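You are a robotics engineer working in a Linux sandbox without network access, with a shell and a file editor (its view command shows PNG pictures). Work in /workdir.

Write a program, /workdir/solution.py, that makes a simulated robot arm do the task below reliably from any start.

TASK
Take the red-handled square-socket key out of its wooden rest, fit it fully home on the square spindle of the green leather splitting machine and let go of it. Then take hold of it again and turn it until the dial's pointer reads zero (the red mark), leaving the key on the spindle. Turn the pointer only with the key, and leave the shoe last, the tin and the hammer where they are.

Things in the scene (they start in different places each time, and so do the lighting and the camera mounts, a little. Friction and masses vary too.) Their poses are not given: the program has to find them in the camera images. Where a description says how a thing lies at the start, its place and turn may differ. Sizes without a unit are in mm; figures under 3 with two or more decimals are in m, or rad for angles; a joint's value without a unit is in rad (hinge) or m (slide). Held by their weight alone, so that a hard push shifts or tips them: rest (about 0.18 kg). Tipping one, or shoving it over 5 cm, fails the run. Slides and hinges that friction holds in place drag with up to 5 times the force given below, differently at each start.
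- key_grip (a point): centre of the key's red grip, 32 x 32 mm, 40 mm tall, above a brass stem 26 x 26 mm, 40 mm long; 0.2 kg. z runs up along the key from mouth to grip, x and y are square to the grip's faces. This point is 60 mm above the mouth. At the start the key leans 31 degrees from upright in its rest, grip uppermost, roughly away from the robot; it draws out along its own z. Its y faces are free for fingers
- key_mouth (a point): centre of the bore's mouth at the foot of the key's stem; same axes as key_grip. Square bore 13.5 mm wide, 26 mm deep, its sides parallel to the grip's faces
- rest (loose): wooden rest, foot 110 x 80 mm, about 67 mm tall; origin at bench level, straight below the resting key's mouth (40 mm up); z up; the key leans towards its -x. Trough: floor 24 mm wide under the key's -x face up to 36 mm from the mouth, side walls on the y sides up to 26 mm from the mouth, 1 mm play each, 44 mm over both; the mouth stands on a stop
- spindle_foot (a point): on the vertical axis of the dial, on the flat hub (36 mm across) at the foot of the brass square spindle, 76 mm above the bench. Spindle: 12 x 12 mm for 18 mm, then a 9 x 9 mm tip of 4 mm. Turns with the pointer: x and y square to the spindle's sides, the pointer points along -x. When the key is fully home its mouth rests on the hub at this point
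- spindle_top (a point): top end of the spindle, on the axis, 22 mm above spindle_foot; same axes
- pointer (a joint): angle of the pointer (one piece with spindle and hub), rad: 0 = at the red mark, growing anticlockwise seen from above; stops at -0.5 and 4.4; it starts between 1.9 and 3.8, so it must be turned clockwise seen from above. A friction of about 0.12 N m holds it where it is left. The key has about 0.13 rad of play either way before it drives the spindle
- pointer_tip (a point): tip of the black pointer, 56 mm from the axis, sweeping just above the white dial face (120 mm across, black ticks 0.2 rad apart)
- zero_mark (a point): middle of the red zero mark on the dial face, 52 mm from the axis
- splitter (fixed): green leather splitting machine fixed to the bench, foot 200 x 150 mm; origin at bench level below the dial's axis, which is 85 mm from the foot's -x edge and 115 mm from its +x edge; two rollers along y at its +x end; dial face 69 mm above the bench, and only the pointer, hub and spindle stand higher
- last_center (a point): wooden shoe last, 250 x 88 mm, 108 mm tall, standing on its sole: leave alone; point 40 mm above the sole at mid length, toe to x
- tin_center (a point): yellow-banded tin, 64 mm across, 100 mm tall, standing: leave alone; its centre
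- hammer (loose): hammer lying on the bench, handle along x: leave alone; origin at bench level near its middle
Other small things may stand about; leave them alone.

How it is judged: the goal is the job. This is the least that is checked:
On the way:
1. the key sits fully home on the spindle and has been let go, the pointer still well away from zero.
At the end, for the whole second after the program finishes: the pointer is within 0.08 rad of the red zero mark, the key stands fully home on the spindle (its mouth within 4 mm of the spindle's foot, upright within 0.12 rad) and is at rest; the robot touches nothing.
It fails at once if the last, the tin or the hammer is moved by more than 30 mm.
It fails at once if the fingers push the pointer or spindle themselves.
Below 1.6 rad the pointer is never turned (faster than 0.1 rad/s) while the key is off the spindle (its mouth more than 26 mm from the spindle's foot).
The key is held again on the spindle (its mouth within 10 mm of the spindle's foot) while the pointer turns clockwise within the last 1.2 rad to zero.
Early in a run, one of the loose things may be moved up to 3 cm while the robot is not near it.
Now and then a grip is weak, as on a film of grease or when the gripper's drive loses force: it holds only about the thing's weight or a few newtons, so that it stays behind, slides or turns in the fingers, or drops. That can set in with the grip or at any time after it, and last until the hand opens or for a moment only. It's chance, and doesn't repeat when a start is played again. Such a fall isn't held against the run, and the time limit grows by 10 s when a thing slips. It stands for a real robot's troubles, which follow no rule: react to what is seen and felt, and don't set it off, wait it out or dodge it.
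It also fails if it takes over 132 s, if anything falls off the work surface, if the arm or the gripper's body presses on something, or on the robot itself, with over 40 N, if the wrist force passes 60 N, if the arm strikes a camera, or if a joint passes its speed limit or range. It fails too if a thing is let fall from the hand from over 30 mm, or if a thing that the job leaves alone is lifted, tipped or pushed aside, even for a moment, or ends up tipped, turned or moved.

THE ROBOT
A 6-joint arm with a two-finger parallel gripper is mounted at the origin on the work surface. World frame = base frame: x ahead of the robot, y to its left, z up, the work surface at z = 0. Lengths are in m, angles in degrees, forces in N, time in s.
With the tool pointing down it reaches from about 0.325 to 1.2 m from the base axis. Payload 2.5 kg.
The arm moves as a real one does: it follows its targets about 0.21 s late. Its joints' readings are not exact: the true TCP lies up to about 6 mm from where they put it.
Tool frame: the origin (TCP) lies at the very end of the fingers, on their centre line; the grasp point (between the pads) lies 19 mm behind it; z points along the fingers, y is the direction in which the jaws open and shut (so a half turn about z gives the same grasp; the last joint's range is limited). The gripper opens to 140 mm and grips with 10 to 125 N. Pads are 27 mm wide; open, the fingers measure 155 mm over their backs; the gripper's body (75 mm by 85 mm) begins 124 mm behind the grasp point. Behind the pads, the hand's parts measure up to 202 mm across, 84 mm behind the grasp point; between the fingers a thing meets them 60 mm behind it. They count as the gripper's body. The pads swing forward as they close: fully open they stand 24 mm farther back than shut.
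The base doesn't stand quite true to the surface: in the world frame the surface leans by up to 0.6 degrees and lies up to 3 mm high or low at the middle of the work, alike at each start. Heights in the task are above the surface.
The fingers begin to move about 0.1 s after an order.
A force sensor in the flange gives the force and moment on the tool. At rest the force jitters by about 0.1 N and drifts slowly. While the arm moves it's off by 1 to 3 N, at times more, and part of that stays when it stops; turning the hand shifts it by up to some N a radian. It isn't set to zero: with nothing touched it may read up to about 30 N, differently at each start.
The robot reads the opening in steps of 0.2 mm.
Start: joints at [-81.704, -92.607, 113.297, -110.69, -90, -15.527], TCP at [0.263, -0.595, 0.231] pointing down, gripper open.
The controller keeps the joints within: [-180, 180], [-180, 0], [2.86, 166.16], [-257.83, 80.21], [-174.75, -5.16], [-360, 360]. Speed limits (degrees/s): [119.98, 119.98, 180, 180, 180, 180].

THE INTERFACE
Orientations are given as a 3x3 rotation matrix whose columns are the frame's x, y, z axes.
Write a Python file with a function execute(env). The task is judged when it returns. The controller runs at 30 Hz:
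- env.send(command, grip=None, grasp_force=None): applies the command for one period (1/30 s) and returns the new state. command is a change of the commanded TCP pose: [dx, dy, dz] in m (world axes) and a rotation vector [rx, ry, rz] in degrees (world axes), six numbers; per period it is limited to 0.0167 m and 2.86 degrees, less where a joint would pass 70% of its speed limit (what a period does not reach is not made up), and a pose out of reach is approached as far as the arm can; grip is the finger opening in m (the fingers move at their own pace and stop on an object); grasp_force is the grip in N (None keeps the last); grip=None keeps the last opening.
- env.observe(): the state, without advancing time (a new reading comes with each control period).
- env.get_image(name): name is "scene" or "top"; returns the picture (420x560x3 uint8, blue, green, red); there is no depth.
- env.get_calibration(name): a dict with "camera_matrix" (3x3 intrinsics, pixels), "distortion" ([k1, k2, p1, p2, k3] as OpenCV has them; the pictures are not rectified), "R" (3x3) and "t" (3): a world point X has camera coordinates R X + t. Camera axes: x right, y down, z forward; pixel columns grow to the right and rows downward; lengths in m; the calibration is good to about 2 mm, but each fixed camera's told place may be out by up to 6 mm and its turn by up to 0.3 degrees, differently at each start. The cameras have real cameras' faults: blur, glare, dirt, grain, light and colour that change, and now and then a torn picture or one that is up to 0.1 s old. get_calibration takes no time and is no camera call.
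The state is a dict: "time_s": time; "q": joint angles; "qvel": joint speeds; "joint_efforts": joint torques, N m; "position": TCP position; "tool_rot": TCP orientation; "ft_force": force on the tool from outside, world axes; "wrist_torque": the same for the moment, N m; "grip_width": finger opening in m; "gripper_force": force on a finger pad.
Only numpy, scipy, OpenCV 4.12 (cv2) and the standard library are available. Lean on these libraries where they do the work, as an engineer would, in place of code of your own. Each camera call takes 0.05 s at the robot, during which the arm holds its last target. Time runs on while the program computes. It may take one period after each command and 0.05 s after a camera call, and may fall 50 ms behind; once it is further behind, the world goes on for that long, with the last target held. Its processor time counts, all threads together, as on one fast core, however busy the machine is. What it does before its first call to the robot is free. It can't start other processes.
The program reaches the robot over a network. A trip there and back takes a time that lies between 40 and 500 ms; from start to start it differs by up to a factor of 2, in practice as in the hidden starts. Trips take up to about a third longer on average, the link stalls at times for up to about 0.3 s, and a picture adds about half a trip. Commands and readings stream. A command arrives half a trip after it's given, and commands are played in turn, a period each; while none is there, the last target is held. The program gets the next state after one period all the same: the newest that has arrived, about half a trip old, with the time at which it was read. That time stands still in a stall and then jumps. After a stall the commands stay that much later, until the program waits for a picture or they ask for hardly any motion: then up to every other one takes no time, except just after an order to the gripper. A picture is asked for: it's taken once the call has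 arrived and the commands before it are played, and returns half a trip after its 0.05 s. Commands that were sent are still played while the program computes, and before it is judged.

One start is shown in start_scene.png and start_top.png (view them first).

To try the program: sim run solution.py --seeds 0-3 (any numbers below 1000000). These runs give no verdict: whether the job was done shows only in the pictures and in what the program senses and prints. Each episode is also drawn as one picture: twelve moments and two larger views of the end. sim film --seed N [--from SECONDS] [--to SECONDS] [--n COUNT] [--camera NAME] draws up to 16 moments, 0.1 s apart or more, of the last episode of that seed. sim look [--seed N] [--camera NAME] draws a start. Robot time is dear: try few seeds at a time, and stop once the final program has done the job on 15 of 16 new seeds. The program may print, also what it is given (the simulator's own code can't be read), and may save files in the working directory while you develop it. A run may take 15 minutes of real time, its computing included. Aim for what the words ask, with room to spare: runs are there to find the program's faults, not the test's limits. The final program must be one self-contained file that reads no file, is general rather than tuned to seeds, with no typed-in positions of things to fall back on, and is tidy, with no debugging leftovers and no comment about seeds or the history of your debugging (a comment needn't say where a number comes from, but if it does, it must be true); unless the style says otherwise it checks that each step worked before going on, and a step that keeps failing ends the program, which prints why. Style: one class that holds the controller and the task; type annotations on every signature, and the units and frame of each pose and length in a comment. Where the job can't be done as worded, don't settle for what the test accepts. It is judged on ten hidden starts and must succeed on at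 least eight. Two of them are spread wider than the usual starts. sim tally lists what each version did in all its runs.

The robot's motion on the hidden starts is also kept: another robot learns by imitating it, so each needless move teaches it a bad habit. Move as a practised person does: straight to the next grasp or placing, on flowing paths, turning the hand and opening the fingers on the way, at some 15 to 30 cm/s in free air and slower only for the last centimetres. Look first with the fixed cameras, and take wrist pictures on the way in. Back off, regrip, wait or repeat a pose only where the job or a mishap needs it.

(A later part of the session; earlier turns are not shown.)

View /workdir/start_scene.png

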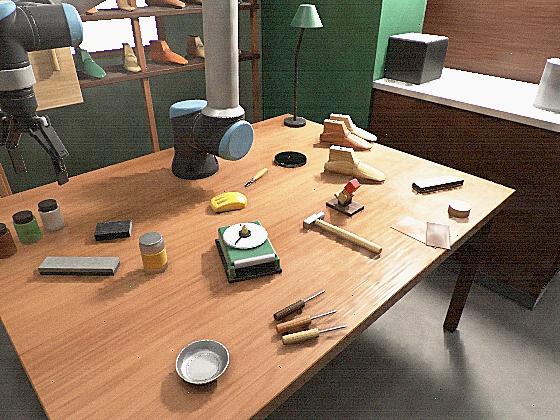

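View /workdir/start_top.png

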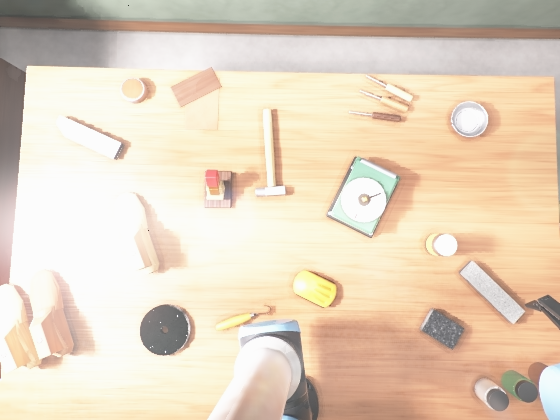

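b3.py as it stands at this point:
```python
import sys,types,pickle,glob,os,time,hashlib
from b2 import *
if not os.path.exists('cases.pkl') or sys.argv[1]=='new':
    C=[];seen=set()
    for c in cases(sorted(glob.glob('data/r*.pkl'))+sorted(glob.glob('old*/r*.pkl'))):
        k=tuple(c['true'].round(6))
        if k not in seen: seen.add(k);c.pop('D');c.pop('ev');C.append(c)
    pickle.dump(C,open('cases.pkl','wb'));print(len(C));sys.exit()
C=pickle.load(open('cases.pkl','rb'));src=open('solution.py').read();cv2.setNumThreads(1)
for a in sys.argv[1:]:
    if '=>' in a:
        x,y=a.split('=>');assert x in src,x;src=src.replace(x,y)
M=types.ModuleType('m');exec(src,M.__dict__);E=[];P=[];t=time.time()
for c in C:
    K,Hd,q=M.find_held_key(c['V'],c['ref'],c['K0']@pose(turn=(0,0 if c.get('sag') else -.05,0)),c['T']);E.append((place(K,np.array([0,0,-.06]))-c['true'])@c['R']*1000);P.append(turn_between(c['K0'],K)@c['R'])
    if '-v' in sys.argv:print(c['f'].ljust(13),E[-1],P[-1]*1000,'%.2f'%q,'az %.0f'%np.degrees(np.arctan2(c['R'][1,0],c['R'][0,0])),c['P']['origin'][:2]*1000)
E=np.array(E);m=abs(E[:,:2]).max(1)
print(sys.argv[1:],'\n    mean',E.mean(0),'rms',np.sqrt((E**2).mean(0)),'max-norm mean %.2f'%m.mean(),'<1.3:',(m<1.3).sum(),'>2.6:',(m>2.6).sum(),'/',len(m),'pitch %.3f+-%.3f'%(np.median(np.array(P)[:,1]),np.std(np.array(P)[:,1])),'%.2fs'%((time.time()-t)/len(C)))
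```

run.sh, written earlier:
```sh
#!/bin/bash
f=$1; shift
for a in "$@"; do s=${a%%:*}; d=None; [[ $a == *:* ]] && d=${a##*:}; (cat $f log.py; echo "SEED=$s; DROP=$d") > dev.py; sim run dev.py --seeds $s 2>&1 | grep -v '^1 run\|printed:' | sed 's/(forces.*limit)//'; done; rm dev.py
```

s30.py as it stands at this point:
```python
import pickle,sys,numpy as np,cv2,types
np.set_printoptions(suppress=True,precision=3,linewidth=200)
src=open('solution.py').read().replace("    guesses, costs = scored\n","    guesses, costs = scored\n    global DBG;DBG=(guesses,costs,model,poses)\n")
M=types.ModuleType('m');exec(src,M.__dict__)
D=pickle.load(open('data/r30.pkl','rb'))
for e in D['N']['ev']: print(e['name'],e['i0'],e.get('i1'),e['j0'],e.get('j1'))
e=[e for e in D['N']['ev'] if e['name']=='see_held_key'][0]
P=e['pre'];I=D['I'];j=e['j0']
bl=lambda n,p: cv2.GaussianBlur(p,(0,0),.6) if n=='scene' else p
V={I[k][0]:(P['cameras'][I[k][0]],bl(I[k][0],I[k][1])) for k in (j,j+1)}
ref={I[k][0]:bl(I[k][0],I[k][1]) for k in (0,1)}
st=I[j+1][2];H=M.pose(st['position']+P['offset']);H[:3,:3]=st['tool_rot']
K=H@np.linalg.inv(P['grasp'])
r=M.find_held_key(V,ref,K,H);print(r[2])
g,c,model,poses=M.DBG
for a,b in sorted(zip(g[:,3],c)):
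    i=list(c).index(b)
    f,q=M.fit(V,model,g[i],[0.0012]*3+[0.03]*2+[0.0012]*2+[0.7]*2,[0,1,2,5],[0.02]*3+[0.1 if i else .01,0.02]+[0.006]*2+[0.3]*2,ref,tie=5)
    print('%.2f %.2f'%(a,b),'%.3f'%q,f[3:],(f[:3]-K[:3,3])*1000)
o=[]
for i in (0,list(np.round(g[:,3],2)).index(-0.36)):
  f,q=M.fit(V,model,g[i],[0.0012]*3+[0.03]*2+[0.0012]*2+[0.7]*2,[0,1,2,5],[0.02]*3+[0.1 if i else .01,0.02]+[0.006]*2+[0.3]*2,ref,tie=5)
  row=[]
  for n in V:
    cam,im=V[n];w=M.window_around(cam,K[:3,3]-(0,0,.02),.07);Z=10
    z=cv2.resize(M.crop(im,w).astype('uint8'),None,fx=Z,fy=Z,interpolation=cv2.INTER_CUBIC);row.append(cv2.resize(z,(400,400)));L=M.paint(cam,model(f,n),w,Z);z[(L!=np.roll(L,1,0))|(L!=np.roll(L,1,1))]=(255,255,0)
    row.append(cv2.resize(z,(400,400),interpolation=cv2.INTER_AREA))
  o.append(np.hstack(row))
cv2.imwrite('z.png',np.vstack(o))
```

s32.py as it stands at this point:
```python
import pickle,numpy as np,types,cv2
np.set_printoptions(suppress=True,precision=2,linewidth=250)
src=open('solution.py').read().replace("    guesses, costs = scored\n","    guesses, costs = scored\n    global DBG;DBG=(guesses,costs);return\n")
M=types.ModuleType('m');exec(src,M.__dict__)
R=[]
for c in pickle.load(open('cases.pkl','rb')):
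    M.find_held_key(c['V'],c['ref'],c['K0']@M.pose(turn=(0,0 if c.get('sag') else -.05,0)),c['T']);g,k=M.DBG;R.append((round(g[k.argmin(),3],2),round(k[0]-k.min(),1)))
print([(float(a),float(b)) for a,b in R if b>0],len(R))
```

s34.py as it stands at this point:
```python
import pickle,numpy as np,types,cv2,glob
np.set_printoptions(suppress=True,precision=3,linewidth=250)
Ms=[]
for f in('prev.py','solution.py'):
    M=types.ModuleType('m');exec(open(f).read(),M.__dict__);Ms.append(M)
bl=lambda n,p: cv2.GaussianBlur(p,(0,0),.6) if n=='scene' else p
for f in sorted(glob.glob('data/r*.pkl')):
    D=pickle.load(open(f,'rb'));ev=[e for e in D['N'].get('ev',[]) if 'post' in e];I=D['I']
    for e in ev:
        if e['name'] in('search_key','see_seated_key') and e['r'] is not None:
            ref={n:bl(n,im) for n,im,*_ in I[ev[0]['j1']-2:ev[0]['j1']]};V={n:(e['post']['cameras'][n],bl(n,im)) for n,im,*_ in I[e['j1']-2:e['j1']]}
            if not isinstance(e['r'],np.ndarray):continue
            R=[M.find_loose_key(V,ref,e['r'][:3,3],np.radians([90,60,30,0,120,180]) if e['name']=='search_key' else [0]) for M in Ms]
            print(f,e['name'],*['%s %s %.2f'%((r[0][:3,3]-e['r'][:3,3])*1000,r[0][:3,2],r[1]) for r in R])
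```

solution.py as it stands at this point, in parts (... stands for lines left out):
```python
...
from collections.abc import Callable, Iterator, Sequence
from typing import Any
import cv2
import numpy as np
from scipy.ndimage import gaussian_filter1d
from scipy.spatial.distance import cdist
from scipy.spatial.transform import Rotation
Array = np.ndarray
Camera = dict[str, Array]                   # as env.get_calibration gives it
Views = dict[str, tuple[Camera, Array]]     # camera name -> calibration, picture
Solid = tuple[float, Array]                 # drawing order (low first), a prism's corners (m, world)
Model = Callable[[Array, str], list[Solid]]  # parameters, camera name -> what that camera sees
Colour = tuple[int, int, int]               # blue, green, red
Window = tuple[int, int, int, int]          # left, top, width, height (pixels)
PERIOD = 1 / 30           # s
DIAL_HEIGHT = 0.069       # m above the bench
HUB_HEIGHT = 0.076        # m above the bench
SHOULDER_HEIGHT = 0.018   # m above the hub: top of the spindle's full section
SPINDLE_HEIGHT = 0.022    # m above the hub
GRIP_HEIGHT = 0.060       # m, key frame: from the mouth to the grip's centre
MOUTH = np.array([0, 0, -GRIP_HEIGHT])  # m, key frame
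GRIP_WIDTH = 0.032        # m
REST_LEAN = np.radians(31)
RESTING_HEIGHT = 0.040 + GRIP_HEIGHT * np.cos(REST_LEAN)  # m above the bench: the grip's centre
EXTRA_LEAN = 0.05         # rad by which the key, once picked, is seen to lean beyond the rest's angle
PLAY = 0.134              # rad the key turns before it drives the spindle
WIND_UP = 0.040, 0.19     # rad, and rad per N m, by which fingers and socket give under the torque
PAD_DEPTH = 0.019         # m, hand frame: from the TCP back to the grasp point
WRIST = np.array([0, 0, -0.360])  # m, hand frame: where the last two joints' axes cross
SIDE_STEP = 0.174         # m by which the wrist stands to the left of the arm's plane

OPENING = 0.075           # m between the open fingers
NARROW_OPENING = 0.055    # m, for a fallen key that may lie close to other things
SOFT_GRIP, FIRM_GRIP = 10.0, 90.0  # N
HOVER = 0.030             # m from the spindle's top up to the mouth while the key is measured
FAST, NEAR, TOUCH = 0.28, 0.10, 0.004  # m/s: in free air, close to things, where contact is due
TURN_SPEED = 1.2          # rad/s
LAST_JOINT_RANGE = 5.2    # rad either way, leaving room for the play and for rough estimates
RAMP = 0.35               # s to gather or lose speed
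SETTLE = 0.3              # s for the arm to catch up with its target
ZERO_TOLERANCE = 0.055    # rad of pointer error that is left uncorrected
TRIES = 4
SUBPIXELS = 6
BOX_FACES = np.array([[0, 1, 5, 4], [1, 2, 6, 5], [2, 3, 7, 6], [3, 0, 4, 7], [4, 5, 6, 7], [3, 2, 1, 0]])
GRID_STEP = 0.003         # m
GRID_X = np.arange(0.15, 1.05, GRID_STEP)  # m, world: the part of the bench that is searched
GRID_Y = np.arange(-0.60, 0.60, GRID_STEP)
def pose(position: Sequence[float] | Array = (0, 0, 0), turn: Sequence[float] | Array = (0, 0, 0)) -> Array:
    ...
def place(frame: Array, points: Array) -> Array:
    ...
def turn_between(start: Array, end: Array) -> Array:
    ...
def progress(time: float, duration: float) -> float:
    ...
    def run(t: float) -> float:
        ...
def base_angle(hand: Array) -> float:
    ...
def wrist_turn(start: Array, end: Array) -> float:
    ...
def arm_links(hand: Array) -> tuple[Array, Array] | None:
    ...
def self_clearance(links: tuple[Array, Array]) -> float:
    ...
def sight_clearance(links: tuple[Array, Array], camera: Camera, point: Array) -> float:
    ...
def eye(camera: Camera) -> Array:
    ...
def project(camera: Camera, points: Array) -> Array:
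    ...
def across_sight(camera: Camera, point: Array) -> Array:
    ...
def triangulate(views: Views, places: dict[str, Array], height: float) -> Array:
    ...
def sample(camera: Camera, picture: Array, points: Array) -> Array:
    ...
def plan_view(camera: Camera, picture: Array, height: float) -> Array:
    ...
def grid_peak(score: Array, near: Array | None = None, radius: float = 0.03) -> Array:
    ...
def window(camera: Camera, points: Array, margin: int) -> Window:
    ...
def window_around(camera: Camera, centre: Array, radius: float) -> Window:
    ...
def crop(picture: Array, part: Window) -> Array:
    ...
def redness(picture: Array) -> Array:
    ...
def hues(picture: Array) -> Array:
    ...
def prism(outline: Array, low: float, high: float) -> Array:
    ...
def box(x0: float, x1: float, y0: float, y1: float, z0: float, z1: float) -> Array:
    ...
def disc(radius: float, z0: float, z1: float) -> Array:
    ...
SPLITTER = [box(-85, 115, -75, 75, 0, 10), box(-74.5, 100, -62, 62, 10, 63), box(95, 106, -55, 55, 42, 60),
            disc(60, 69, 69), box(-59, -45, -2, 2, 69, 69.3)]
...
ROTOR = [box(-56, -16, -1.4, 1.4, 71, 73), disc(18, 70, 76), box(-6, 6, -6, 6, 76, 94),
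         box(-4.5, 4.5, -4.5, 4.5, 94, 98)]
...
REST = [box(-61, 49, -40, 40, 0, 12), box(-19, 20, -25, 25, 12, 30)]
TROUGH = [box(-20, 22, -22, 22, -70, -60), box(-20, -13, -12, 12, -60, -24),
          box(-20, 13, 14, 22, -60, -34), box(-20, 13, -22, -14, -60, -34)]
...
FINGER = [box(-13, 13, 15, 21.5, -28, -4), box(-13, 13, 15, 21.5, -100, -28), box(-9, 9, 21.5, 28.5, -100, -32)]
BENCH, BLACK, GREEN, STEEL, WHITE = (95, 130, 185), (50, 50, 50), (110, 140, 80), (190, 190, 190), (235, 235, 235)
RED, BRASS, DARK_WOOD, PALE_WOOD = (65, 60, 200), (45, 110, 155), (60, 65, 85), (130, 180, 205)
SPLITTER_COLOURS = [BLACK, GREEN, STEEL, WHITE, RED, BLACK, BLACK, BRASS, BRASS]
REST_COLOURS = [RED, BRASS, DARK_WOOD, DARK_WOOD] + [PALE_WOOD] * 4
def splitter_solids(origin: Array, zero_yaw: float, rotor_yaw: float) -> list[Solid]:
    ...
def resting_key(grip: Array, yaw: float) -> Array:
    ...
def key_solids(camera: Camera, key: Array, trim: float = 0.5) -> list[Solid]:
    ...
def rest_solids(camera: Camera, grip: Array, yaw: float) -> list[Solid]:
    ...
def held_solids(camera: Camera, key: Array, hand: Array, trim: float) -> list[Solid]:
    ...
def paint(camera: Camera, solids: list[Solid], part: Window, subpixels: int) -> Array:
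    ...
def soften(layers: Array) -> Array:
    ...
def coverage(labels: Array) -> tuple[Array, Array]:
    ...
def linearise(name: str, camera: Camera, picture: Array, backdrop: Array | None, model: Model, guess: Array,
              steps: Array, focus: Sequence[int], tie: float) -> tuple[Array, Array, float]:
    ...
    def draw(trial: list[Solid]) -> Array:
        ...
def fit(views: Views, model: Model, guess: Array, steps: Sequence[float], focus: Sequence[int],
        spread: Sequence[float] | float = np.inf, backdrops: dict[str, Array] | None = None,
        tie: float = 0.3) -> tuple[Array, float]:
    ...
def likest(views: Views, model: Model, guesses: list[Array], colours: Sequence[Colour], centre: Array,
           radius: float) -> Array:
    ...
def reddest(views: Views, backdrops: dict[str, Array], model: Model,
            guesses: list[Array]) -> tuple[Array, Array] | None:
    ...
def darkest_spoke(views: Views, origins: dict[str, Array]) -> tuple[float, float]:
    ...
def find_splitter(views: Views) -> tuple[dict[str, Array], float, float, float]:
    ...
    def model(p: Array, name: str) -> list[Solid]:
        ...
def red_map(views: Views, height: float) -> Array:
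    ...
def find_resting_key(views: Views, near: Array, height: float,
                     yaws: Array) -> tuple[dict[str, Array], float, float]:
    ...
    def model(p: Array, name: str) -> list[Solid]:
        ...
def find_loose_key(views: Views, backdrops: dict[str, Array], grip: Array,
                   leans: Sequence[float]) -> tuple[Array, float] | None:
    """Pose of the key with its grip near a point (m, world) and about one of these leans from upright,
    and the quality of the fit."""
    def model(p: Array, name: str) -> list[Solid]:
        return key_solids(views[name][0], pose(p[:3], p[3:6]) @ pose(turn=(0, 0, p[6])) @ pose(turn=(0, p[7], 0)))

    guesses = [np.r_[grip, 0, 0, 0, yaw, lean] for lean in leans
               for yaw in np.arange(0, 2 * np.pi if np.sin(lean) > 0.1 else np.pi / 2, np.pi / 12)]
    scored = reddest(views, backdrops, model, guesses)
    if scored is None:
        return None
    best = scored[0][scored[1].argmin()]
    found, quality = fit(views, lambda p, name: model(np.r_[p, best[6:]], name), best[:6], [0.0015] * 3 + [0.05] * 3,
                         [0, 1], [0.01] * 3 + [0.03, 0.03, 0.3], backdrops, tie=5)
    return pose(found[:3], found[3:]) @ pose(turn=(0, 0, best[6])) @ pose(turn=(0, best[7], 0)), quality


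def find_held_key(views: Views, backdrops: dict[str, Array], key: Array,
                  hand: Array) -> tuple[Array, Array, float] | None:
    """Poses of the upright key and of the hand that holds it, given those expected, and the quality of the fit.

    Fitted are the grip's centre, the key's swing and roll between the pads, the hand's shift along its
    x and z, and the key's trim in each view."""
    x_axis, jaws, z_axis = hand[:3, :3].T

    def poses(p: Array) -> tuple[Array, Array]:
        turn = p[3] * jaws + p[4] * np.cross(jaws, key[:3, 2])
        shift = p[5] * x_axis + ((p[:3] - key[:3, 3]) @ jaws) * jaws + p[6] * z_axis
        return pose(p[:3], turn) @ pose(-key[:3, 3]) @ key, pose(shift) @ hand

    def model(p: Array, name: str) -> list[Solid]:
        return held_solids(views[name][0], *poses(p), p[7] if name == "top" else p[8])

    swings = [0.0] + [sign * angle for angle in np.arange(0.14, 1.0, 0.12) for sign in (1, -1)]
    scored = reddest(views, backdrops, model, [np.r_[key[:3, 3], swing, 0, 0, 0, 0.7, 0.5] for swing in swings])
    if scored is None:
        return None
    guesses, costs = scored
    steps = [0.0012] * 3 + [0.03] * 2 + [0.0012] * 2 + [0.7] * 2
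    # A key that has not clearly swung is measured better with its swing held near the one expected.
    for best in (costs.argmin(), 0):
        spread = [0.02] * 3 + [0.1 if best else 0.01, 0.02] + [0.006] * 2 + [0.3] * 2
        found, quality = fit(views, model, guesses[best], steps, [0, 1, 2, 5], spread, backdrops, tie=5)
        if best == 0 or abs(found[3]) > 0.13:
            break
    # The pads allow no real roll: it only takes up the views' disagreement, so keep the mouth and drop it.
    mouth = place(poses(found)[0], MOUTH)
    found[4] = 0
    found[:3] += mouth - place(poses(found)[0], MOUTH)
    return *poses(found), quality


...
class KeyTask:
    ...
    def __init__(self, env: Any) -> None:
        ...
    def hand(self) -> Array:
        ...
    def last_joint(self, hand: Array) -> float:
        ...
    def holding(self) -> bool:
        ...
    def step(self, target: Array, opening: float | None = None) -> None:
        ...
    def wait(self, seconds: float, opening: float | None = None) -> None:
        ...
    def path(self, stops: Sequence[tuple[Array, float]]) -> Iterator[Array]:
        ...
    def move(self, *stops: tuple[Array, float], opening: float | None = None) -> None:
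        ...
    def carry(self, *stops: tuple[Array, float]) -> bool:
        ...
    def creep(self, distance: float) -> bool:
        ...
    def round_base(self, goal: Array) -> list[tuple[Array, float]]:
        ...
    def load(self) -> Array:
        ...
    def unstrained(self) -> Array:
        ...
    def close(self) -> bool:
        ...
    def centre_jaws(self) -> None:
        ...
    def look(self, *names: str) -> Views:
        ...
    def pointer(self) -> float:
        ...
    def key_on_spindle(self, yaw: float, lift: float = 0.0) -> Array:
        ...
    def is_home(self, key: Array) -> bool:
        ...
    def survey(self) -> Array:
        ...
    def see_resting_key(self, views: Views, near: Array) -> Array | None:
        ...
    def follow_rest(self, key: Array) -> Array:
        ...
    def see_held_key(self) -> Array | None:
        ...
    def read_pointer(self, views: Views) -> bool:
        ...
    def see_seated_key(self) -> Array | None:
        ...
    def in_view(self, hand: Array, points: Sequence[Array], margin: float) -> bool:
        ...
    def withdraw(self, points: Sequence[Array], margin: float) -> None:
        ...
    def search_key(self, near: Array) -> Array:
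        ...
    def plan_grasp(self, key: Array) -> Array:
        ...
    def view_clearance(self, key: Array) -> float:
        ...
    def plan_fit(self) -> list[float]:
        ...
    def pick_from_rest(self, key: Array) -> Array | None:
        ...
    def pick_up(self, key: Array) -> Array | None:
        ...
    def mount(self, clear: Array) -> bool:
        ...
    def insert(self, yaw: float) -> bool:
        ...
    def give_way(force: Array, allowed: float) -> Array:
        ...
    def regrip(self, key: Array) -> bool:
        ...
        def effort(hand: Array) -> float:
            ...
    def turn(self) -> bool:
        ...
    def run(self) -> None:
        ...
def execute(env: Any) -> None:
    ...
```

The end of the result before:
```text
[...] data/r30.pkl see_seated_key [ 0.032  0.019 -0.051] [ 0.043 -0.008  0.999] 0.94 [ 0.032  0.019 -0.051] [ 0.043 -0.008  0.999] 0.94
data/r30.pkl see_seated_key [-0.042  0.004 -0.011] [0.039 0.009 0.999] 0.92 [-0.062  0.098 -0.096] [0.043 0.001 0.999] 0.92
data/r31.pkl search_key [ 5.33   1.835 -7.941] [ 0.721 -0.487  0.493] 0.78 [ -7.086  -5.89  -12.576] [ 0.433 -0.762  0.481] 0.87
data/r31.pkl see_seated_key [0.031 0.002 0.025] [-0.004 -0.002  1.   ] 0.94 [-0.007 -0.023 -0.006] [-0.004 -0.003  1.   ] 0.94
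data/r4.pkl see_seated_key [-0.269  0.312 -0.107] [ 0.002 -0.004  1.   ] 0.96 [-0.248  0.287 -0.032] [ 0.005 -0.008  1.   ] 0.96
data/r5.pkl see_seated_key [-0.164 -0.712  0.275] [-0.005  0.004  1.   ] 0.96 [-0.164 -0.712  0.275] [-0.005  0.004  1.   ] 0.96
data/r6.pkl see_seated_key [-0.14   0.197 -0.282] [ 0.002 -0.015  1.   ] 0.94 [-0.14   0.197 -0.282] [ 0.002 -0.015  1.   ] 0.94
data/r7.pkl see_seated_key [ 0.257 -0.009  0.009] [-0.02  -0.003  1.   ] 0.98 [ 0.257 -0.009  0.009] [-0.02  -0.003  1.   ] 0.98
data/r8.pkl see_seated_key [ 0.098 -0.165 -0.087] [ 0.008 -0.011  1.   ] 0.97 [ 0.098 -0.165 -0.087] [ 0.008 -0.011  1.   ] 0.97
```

```bash
cd /workdir && python3 - <<'E'
s=open('solution.py').read()
s=s.replace('''    best = scored[0][scored[1].argmin()]
''','''    guesses, costs = scored
    lowest = guesses[:, 2] - GRIP_HEIGHT * np.cos(guesses[:, 7]) - 0.013 * np.sin(guesses[:, 7])  # m, world
    best = guesses[np.where(lowest > -0.010, costs, np.inf).argmin()]  # the stem cannot reach into the bench
''')
open('solution.py','w').write(s)
E
python3 s34.py | grep search; awk 'length>120' solution.py
sed 's/^EXTRA_LEAN = 0.05/EXTRA_LEAN = 0.5/' solution.py > inj.py; ./run.sh inj.py 44
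```

```text
data/r13.pkl search_key [ 0.676  1.063 -0.014] [ 0.572 -0.82   0.026] 0.82 [ 0.676  1.063 -0.014] [ 0.572 -0.82   0.026] 0.82
data/r17.pkl search_key [-2.872 -0.591 -1.659] [-0.036 -0.938  0.343] 0.77 [-3.242  2.076 -1.533] [-0.043 -0.997  0.064] 0.92
data/r19.pkl search_key [ 0.797 -0.551 -3.399] [ 0.679 -0.644  0.352] 0.74 [-0.801  2.177  0.339] [ 0.778 -0.627  0.035] 0.83
data/r19.pkl search_key [ 1.126 -1.468 -3.344] [ 0.656 -0.657  0.371] 0.76 [-1.094  1.958  0.32 ] [ 0.769 -0.638  0.038] 0.76
data/r19.pkl search_key [ 0.725 -0.331  3.13 ] [ 0.682 -0.628  0.375] 0.61 [-1.327  2.266  0.196] [ 0.771 -0.636  0.038] 0.77
data/r19.pkl search_key [ 0.344  1.209 -0.326] [ 0.669 -0.652  0.357] 0.73 [-1.522  4.31   2.254] [ 0.772 -0.634  0.035] 0.77
data/r19.pkl search_key [0.859 0.332 5.469] [ 0.689 -0.622  0.371] 0.60 [-1.381  2.779  0.563] [ 0.769 -0.638  0.034] 0.77
data/r19.pkl search_key [0.889 0.253 3.24 ] [ 0.685 -0.624  0.377] 0.61 [-1.268  2.687  0.377] [ 0.771 -0.635  0.036] 0.78
data/r30.pkl search_key [ 0.097 -0.133  0.242] [ 0.417 -0.907  0.059] 0.85 [ 0.097 -0.133  0.242] [ 0.417 -0.907  0.059] 0.85
data/r31.pkl search_key [ 5.33   1.835 -7.941] [ 0.721 -0.487  0.493] 0.78 [ -7.086  -5.89  -12.576] [ 0.433 -0.762  0.481] 0.87
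seed 44: ran (66.28 s, 2.74 s of it while the program computed)
  peaks : {'wrist_N': 26.4, 'joint_speed': 0.58}
    The key is not seen home on the spindle; looking for it.
    The pointer reads 3.673 rad; going on.
    The key is not in the hand; looking for it.
    Stopped: the key has fallen where the fingers cannot get beside it.
seed 44 drawn, picture: /workdir/pics/film_59_44.png
```

```bash
cd /workdir && sed -i "s#data/r30.pkl#data/r44.pkl#; s/index(-0.36)/index(0.5)/" s30.py && python3 s30.py
```

View /workdir/z.png

View /workdir/pics/film_59_44.png

```text
survey 0 0 0 2
pick_from_rest 0 125 2 3
follow_rest 66 66 2 3
close 104 125 3 3
see_held_key 219 219 3 5
insert 219 471 5 5
regrip 471 591 5 5
close 590 591 5 5
withdraw 591 634 5 5
see_seated_key 634 634 5 9
search_key 634 783 9 13
withdraw 634 675 9 9
read_pointer 783 783 13 13
pick_up 783 1153 13 13
search_key 1153 1224 13 15
withdraw 1153 1224 13 13
read_pointer 1224 1224 15 15
pick_up 1224 None 15 None
0.8335979067517594
-0.98 64.86 0.910 [-0.805 -0.006 -0.003  0.001  0.568  0.399] [  7.155  -0.747 -33.287]
-0.86 64.97 0.941 [-0.774  0.002 -0.004  0.001  0.499 -0.112] [  6.888  -0.844 -35.475]
-0.74 62.62 0.934 [-0.768  0.007 -0.003  0.001  0.393  0.217] [  6.9    -0.926 -35.343]
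-0.62 59.98 0.914 [-0.748 -0.001 -0.003  0.     0.943  0.784] [  5.555  -2.402 -15.943]
-0.50 58.97 0.912 [-0.751  0.014 -0.003  0.     0.742  0.788] [  5.402  -2.536 -21.692]
-0.38 56.94 0.902 [-0.557  0.005 -0.004  0.001  0.73   0.831] [ 7.716 -0.089 -9.007]
-0.26 55.37 0.872 [-0.286  0.011 -0.003  0.001  0.732  0.552] [ 10.895   2.505 -12.339]
-0.14 53.23 0.961 [ 0.418 -0.027 -0.003  0.     0.928  0.347] [ 6.769 -1.948 -8.55 ]
0.00 52.72 0.834 [ 0.037  0.016 -0.003  0.     0.278  0.237] [ 7.942 -0.603 -7.44 ]
0.14 54.65 0.961 [ 0.421 -0.025 -0.003  0.     0.931  0.34 ] [ 6.828 -1.913 -8.511]
0.26 56.24 0.961 [ 0.419 -0.025 -0.003  0.     0.938  0.376] [ 6.799 -1.949 -8.664]
0.38 59.39 0.961 [ 0.422 -0.025 -0.003  0.     0.967  0.331] [ 6.839 -1.894 -8.59 ]
0.50 60.79 0.961 [ 0.422 -0.028 -0.003  0.     0.957  0.342] [ 6.821 -1.97  -8.568]
0.62 60.62 0.961 [ 0.423 -0.028 -0.003  0.     1.005  0.352] [ 6.788 -1.884 -8.574]
0.74 60.21 0.961 [ 0.423 -0.027 -0.003  0.     0.975  0.352] [ 6.797 -1.855 -8.623]
0.86 62.88 0.961 [ 0.422 -0.027 -0.003  0.     0.981  0.349] [ 6.823 -1.853 -8.679]
0.98 61.41 0.961 [ 0.424 -0.03  -0.003  0.     1.004  0.355] [ 6.774 -1.868 -8.705]
```

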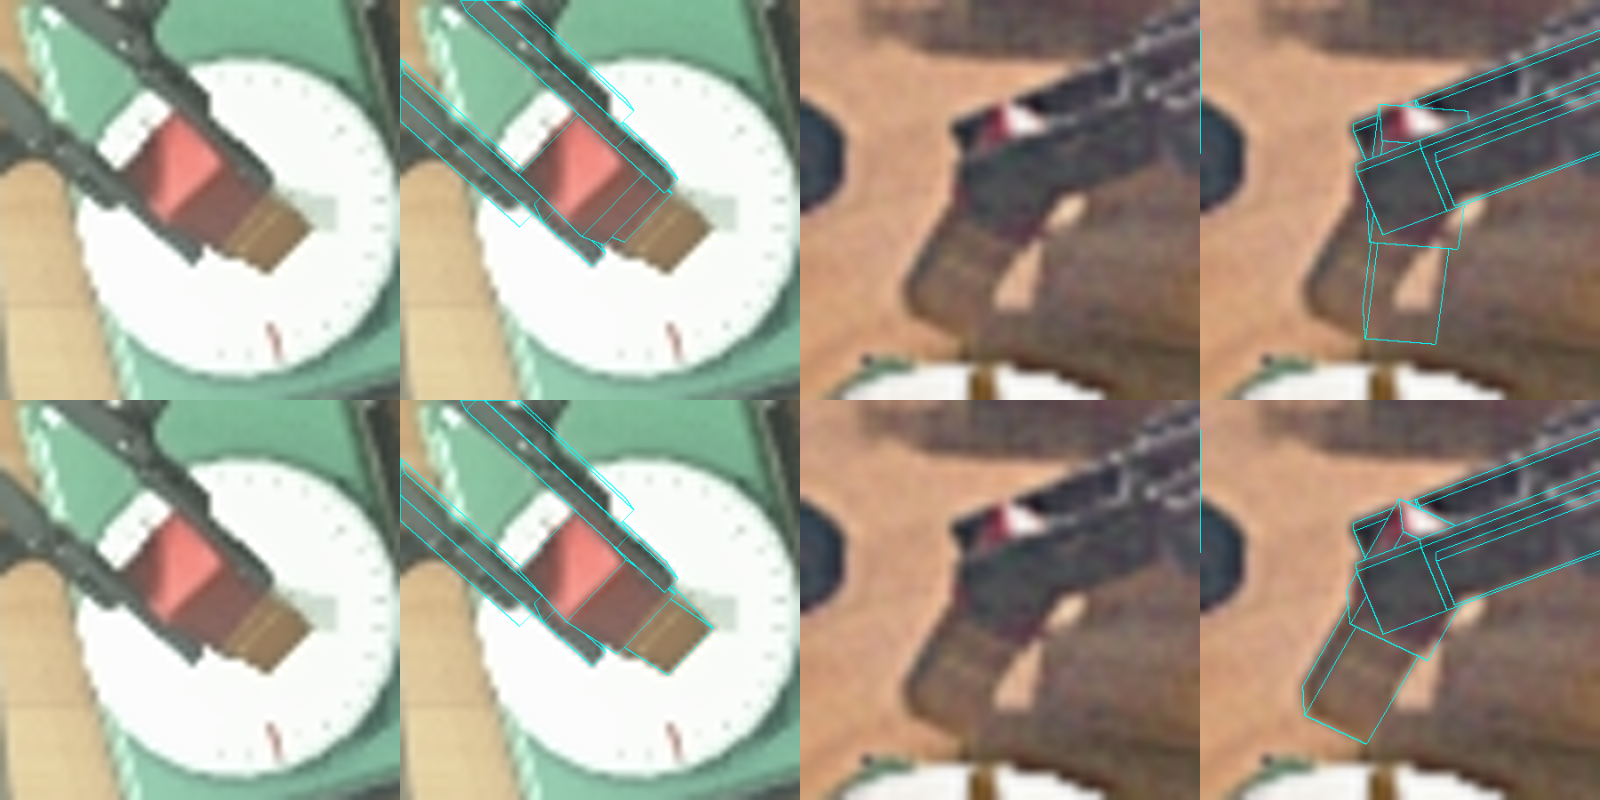

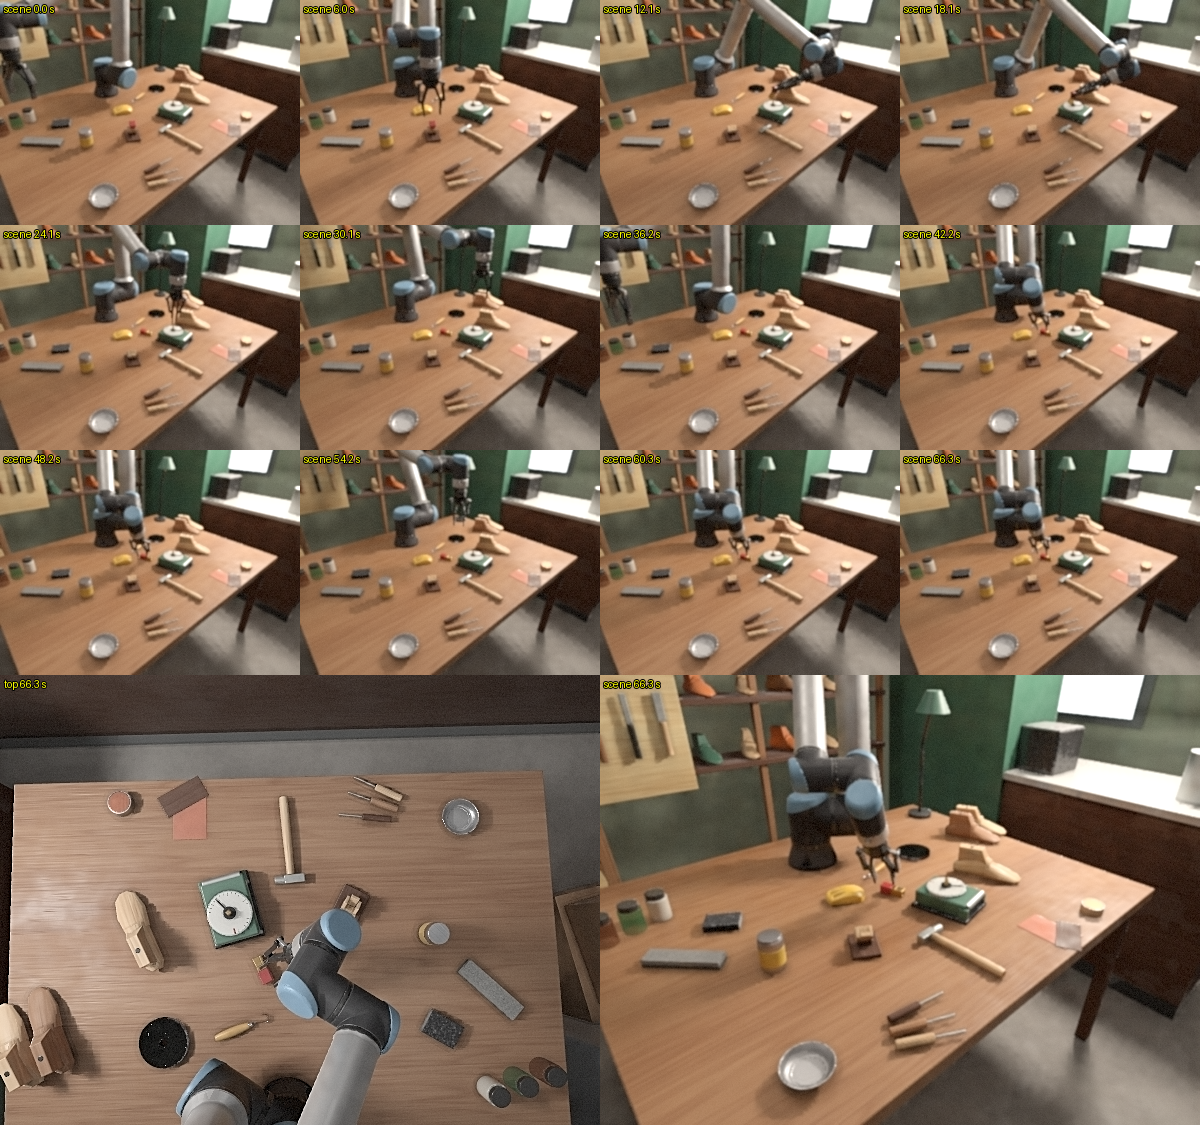

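```bash
cd /workdir && python3 - <<'E'
s=open('solution.py').read()
old=s[s.index("    for best in (costs.argmin(), 0):"):s.index("    # The pads allow no real roll")]
s=s.replace(old,'''    for guess, slack in ((guesses[costs.argmin()], 0.1), (guesses[0], 0.01)):
        spread = [0.02] * 3 + [slack, 0.02] + [0.006] * 2 + [0.3] * 2
        found, quality = fit(views, model, guess, steps, [0, 1, 2, 5], spread, backdrops, tie=5)
        if abs(found[3]) > 0.13:
            break
''')
open('solution.py','w').write(s)
E
python3 s30.py | sed -n 16p; python3 s31.py | cut -c1-45;  python3 b3.py -v | awk '{print $1,$2,$3,$4,$5,$6,$7,$8,$9}'
python3 - <<'E'
import pickle,numpy as np
np.set_printoptions(suppress=True,precision=1,linewidth=200)
D=pickle.load(open('/workdir/data/r44.pkl','rb'));S=D['S']
for e in D['N']['ev']:
  if e['name']=='pick_up':
    print(e['a'][0].round(3)*1000,e['pre']['offset']*1000)
    for i in range(e['i0']+100,e.get('i1',len(S)),12):
        s=S[i][2];print(i,s['position']*1000,s['ft_force'],s['tool_rot'][:,2]*100,round(s['grip_width']*1000),S[i][0][:3]*1000)
E
```

```text
withdraw 1153 1224 13 13
0 true 0.50 got 0.54 q 0.95 side 0.96 2.25s [
1 true 0.50 got 0.52 q 0.94 side 0.96 0.51s [
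2 true 0.30 got 0.32 q 0.95 side 0.96 0.84s [
3 true -0.40 got -0.38 q 0.72 side 0.96 0.85s
4 None
5 true 0.50 got 0.54 q 0.96 side 0.72 0.46s [
6 true 0.50 got 0.55 q 0.94 side 0.90 0.81s [
7 true 0.30 got 0.35 q 0.95 side 0.90 0.62s [
8 true -0.40 got -0.38 q 0.57 side 0.53 0.73s
9 true -0.40 got -0.38 q 0.97 side 0.82 1.29s
10 true 0.50 got 0.50 q 0.97 side 0.59 0.72s 
11 true 0.50 got 0.53 q 0.96 side 0.87 0.46s 
12 true 0.30 got 0.30 q 0.98 side 0.86 0.58s 
13 None
14 true -0.40 got -0.38 q 0.97 side 0.60 0.62
15 true 0.50 got 0.48 q 0.97 side 0.99 0.90s 
16 true 0.50 got 0.49 q 0.91 side 0.06 0.89s 
17 true 0.30 got 0.30 q 0.92 side 1.00 0.76s 
18 true -0.40 got -0.59 q 0.95 side 0.01 0.91
19 true -0.40 got -0.41 q 0.86 side 0.99 0.99
20 true -0.40 got -0.54 q 0.89 side 0.25 1.21
data/r0.pkl [-0.9 0.0 1.8] [ -0.0 -51.4 -0.0] 0.97
data/r1.pkl [ 0.0 1.1 1.7] [ 0.0 -46.7 -0.0]
data/r100.pkl [ 0.8 -0.2 1.1] [ -0.0 -27.0 0.0]
data/r101.pkl [ 2.4 -1.9 -1.5] [ -0.0 -44.3 0.0]
data/r102.pkl [ 0.4 -1.1 0.2] [ -0.0 -23.5 0.0]
data/r103.pkl [ 0.6 0.4 0.5] [ 0.0 -1.3 0.0]
data/r104.pkl [ 0.7 0.7 0.7] [ -0.0 -25.7 -0.0]
data/r105.pkl [ 4.1 1.3 1.7] [ 0.0 -47.3 -0.0]
data/r106.pkl [ 1.1 2.0 1.0] [ 0.0 -37.0 0.0]
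data/r107.pkl [ 1.7 2.4 -0.4] [ -0.0 -31.5 -0.0]
data/r11.pkl [-0.7 1.0 0.9] [ 0.0 -58.2 -0.0] 0.93
data/r12.pkl [ 0.1 -1.2 -0.3] [ -0.0 -43.8 0.0]
data/r13.pkl [-0.8 1.2 -1.5] [ 0.0 -39.0 -0.0] 0.93
data/r15.pkl [ 3.7 0.3 0.7] [ 0.0 -33.5 0.0]
data/r17.pkl [ 4.8 -0.3 3.5] [ 0.0 -5.8 0.0]
data/r2.pkl [ 1.0 -0.2 -0.4] [ 0.0 -31.7 -0.0]
data/r22.pkl [ 0.4 -0.9 1.2] [ 0.0 -67.7 0.0]
data/r3.pkl [ 0.7 0.3 -1.4] [ -0.0 -51.5 0.0]
data/r30.pkl [35.4 -5.5 11.3] [ 0.0 -526.5 -0.2] 0.87
data/r31.pkl [ 1.7 -0.9 -0.9] [ 0.0 -42.2 0.0]
data/r4.pkl [ 0.3 0.6 0.5] [ -0.0 -46.9 -0.0]
data/r5.pkl [-1.5 1.2 0.5] [ -0.0 -57.0 0.0] 0.85
data/r6.pkl [-0.2 0.2 1.3] [ -0.0 -47.2 0.0] 0.94
data/r7.pkl [-0.3 0.3 -0.3] [ -0.0 -66.5 0.0] 0.96
data/r8.pkl [-0.3 -0.3 1.1] [ 0.0 -52.0 -0.0] 0.97
old/r12.pkl [-0.6 -0.6 -0.1] [ -0.0 -46.6 0.0] 0.95
old/r8.pkl [-0.6 0.3 0.8] [ 0.0 -53.4 -0.0] 0.97
['-v']        
mean [ 2.0 0.0 0.9] rms [ 7.0 1.4
[[  50.  800.  598.  385.]
 [ -31.  599. -800.   50.]
 [-998.   21.   54.   18.]
 [   0.    0.    0. 1000.]] [ 4.4 -2.7 -2.8]
883 [391.9  32.4 105.4] [10.4 -5.1  5.9] [-30.   43.2 -85.1] 55 [ 0.   0.  -0.1]
895 [392.4  35.8  65.4] [ 9.5 -5.6  5.6] [-30.2  43.4 -84.9] 55 [0. 0. 0.]
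907 [392.3  36.   53. ] [ 9.9 -5.5  6.3] [-30.2  43.4 -84.9] 55 [-0.   0.  -0.1]
919 [392.3  36.   52.5] [10.4 -5.8  6.1] [-30.2  43.4 -84.9] 55 [-0.  0. -0.]
931 [391.7  36.8  50.8] [10.2 -6.2  6.2] [-30.2  43.4 -84.9] 55 [-0.   0.  -0.1]
943 [391.4  37.3  50. ] [10.3 -6.5  5.9] [-30.2  43.4 -84.9] 55 [0. 0. 0.]
955 [390.9  38.   48.6] [ 9.9 -5.5  7.1] [-30.2  43.4 -84.9] 55 [-0.   0.  -0.1]
967 [390.4  38.7  47.2] [10.  -5.7  6.5] [-30.2  43.4 -84.9] 55 [-0.1  0.1 -0.2]
979 [390.   39.3  46.1] [ 9.9 -5.8  6.7] [-30.2  43.4 -84.9] 55 [-0.   0.  -0.1]
991 [389.6  39.9  44.8] [ 9.9 -5.9  6.4] [-30.2  43.4 -84.9] 55 [-0.   0.  -0.1]
1003 [389.2  40.5  43.6] [ 9.7 -4.8  5.6] [-30.2  43.4 -84.9] 55 [-0.   0.1 -0.1]
1015 [388.8  41.   42.7] [ 9.8 -5.1  6.2] [-30.2  43.4 -84.9] 55 [-0.   0.  -0.1]
1027 [388.4  41.7  41.4] [ 9.6 -5.3  6.5] [-30.2  43.4 -84.9] 55 [-0.1  0.1 -0.2]
1039 [388.   42.2  40.3] [ 9.6 -5.8  6.6] [-30.2  43.4 -84.9] 55 [-0.   0.1 -0.1]
1051 [387.5  42.9  39. ] [ 9.6 -5.6  6.6] [-30.2  43.4 -84.9] 55 [-0.1  0.1 -0.2]
1063 [387.1  43.5  37.8] [10.2 -5.3  6.7] [-30.2  43.4 -84.9] 55 [-0.   0.1 -0.1]
1075 [386.7  44.1  36.6] [ 9.9 -5.   5.9] [-30.2  43.4 -84.9] 55 [-0.   0.  -0.1]
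1087 [386.2  44.8  35.3] [ 9.6 -5.8  6.2] [-30.2  43.4 -84.9] 55 [-0.   0.1 -0.1]
1099 [385.8  45.4  34.1] [ 9.9 -5.   6.8] [-30.2  43.4 -84.9] 55 [-0.   0.  -0.1]
1111 [385.3  46.   32.9] [10.1 -5.9  6.9] [-30.2  43.4 -84.9] 55 [-0.   0.  -0.1]
1123 [384.9  46.6  31.7] [10.  -5.3  7.2] [-30.2  43.4 -84.9] 55 [-0.   0.1 -0.1]
1135 [385.   46.9  30.9] [ 9.6 -8.1 17. ] [-30.1  43.3 -84.9] 55 [ 0.2 -0.3  0.6]
1147 [385.2  47.   30.2] [  8.2 -11.2  28.6] [-30.1  43.3 -85. ] 55 [ 0.4 -0.6  1.2]
[[  50.  802.  595.  385.]
 [ -23.  596. -803.   47.]
 [-998.   26.   48.   19.]
 [   0.    0.    0. 1000.]] [ 4.4 -2.7 -2.8]
1324 [384.1  43.5  52.7] [ 9.5 -5.4  6.1] [-30.   44.1 -84.6] 55 [-0.1  0.1 -0.3]
1336 [383.8  44.   51.8] [10.2 -5.1  6.1] [-30.   44.1 -84.6] 55 [-0.  0. -0.]
1348 [383.3  44.7  50.5] [ 9.9 -6.3  5.8] [-30.   44.1 -84.6] 55 [-0.1  0.1 -0.1]
1360 [383.   45.1  49.6] [ 9.3 -5.5  6.1] [-30.   44.1 -84.6] 55 [-0.  0. -0.]
1372 [382.5  45.9  48.1] [10.  -6.   5.7] [-30.   44.1 -84.6] 55 [-0.   0.  -0.1]
1384 [382.   46.5  46.9] [ 9.9 -6.3  6.4] [-30.   44.1 -84.6] 55 [-0.1  0.1 -0.1]
1396 [381.7  47.   45.9] [10.1 -5.9  7.3] [-30.   44.1 -84.6] 55 [-0.   0.  -0.1]
1408 [381.2  47.7  44.6] [ 9.7 -5.7  6.4] [-30.   44.1 -84.6] 55 [-0.   0.  -0.1]
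1420 [380.9  48.2  43.7] [ 9.4 -6.1  6.7] [-30.   44.1 -84.6] 55 [-0.   0.  -0.1]
1432 [380.4  48.9  42.4] [ 9.4 -5.3  6.1] [-30.   44.1 -84.6] 55 [-0.   0.  -0.1]
1444 [380.1  49.4  41.4] [ 9.7 -5.9  7.4] [-30.   44.1 -84.6] 55 [-0.   0.1 -0.1]
1456 [379.7  50.   40.2] [10.9 -6.2  6.1] [-30.   44.1 -84.6] 55 [-0.   0.1 -0.1]
1468 [379.3  50.6  39.1] [10.2 -6.   5.7] [-30.   44.1 -84.6] 55 [0. 0. 0.]
1480 [378.9  51.2  38. ] [10.3 -6.5  6. ] [-30.   44.1 -84.6] 55 [0. 0. 0.]
1492 [378.5  51.7  37. ] [10.1 -6.6  5.8] [-30.   44.1 -84.6] 55 [ 0. -0.  0.]
1504 [378.2  52.2  36. ] [10.1 -6.1  5.8] [-30.   44.1 -84.6] 55 [-0.   0.1 -0.1]
1516 [377.7  53.   34.6] [ 9.9 -5.2  5.7] [-30.   44.1 -84.6] 55 [-0.   0.1 -0.1]
1528 [377.6  53.3  33.6] [10.  -7.3 12.6] [-30.   44.1 -84.6] 55 [-0.1  0.1 -0.1]
1540 [377.7  53.5  33. ] [  9.  -10.5  24.4] [-29.9  44.1 -84.6] 55 [ 0.7 -1.1  2.1]
```

```bash
cd /workdir && python3 s30.py | grep -E '^0\.[0-9]+$|^0.00'; cat > s35.py <<'E'
import pickle,numpy as np,types,cv2,glob,sys
np.set_printoptions(suppress=True,precision=2,linewidth=250)
src=open('solution.py').read().replace("    lowest = guesses[:, 2]","    global DBG;DBG=(guesses,costs)\n    lowest = guesses[:, 2]")
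for a in sys.argv[1:]:
    x,y=a.split('=>');assert x in src,x;src=src.replace(x,y)
M=types.ModuleType('m');exec(src,M.__dict__)
bl=lambda n,p: cv2.GaussianBlur(p,(0,0),.6) if n=='scene' else p
o=[]
for f in sorted(glob.glob('data/r*.pkl')):
    D=pickle.load(open(f,'rb'));ev=[e for e in D['N'].get('ev',[]) if 'post' in e];I=D['I']
    for e in [e for e in ev if e['name']=='search_key'][:2]:
            ref={n:bl(n,im) for n,im,*_ in I[ev[0]['j1']-2:ev[0]['j1']]};V={n:(e['post']['cameras'][n],bl(n,im)) for n,im,*_ in I[e['j1']-2:e['j1']]}
            r=M.find_loose_key(V,ref,e['r'][:3,3],np.radians([90,60,30,0,120,180]));g,c=M.DBG
            print(f,r[0][:3,3]*1000,r[0][:3,2],'%.2f'%r[1],(c[:24]-c.min()).round(0))
            for n,(cam,im) in V.items():
                w=M.window_around(cam,r[0][:3,3],.08);Z=6
                z=cv2.resize(M.crop(im,w).astype('uint8'),None,fx=Z,fy=Z,interpolation=cv2.INTER_CUBIC)
                L=M.paint(cam,M.key_solids(cam,r[0]),w,Z);z[(L!=np.roll(L,1,0))|(L!=np.roll(L,1,1))]=(255,255,0)
                o.append(cv2.resize(z,(300,300),interpolation=cv2.INTER_AREA))
o+=[o[0]*0]*(-len(o)%6)
cv2.imwrite('z.png',np.vstack([np.hstack(o[i:i+6]) for i in range(0,len(o),6)]))
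E
python3 s35.py
```

View /workdir/z.png

```text
0.960994857706823
0.00 52.72 0.834 [ 0.037  0.016 -0.003  0.     0.278  0.237] [ 7.942 -0.603 -7.44 ]
data/r13.pkl [655.99 109.54  16.09] [ 0.57 -0.82  0.03] 0.82 [32. 32. 30. 31. 34. 38. 42. 44. 40. 38. 37. 36. 34. 30. 28. 29. 31. 31. 29. 13.  0.  2. 16. 27.]
data/r17.pkl [ 504.33 -163.96   14.13] [-0.04 -1.    0.06] 0.92 [26. 29. 32. 34. 37. 38. 41. 46. 48. 45. 41. 36. 29. 25. 21. 19. 15.  8.  5. 15. 26. 27. 28. 26.]
data/r19.pkl [630.92  -8.92  18.15] [ 0.78 -0.63  0.03] 0.83 [28. 31. 32. 29. 29. 32. 37. 40. 40. 32. 34. 37. 37. 39. 39. 34. 36. 35. 30. 27. 18.  7.  8. 19.]
data/r19.pkl [630.68  -9.25  18.05] [ 0.77 -0.64  0.04] 0.76 [29. 32. 33. 30. 29. 32. 37. 41. 40. 32. 33. 36. 39. 41. 39. 35. 35. 35. 31. 27. 18.  6.  8. 20.]
data/r30.pkl [354.14 257.5   18.93] [ 0.42 -0.91  0.06] 0.85 [22. 18. 16. 18. 25. 31. 32. 34. 35. 38. 40. 37. 33. 29. 26. 24. 24. 23. 15.  5.  1.  8. 16. 20.]
data/r31.pkl [627.45 208.71  80.45] [ 0.43 -0.76  0.48] 0.87 [21. 23. 21. 24. 26. 31. 33. 32. 30. 28. 30. 31. 34. 33. 31. 28. 23. 21. 19. 15. 11. 12. 18. 19.]
data/r44.pkl [385.01  49.73  17.53] [ 0.6  -0.8   0.05] 0.74 [ 5.  5.  4.  7. 12. 15. 13. 14. 14. 10. 13. 12.  9.  4.  2.  3.  5.  8.  6.  4.  1.  0.  1.  3.]
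data/r44.pkl [387.5   45.75  21.07] [ 0.84 -0.54  0.01] 0.66 [ 6.  5.  4.  7. 12. 16. 16. 17. 16. 12. 14. 14. 10.  5.  3.  5.  7.  9.  8.  5.  3.  2.  2.  5.]
```

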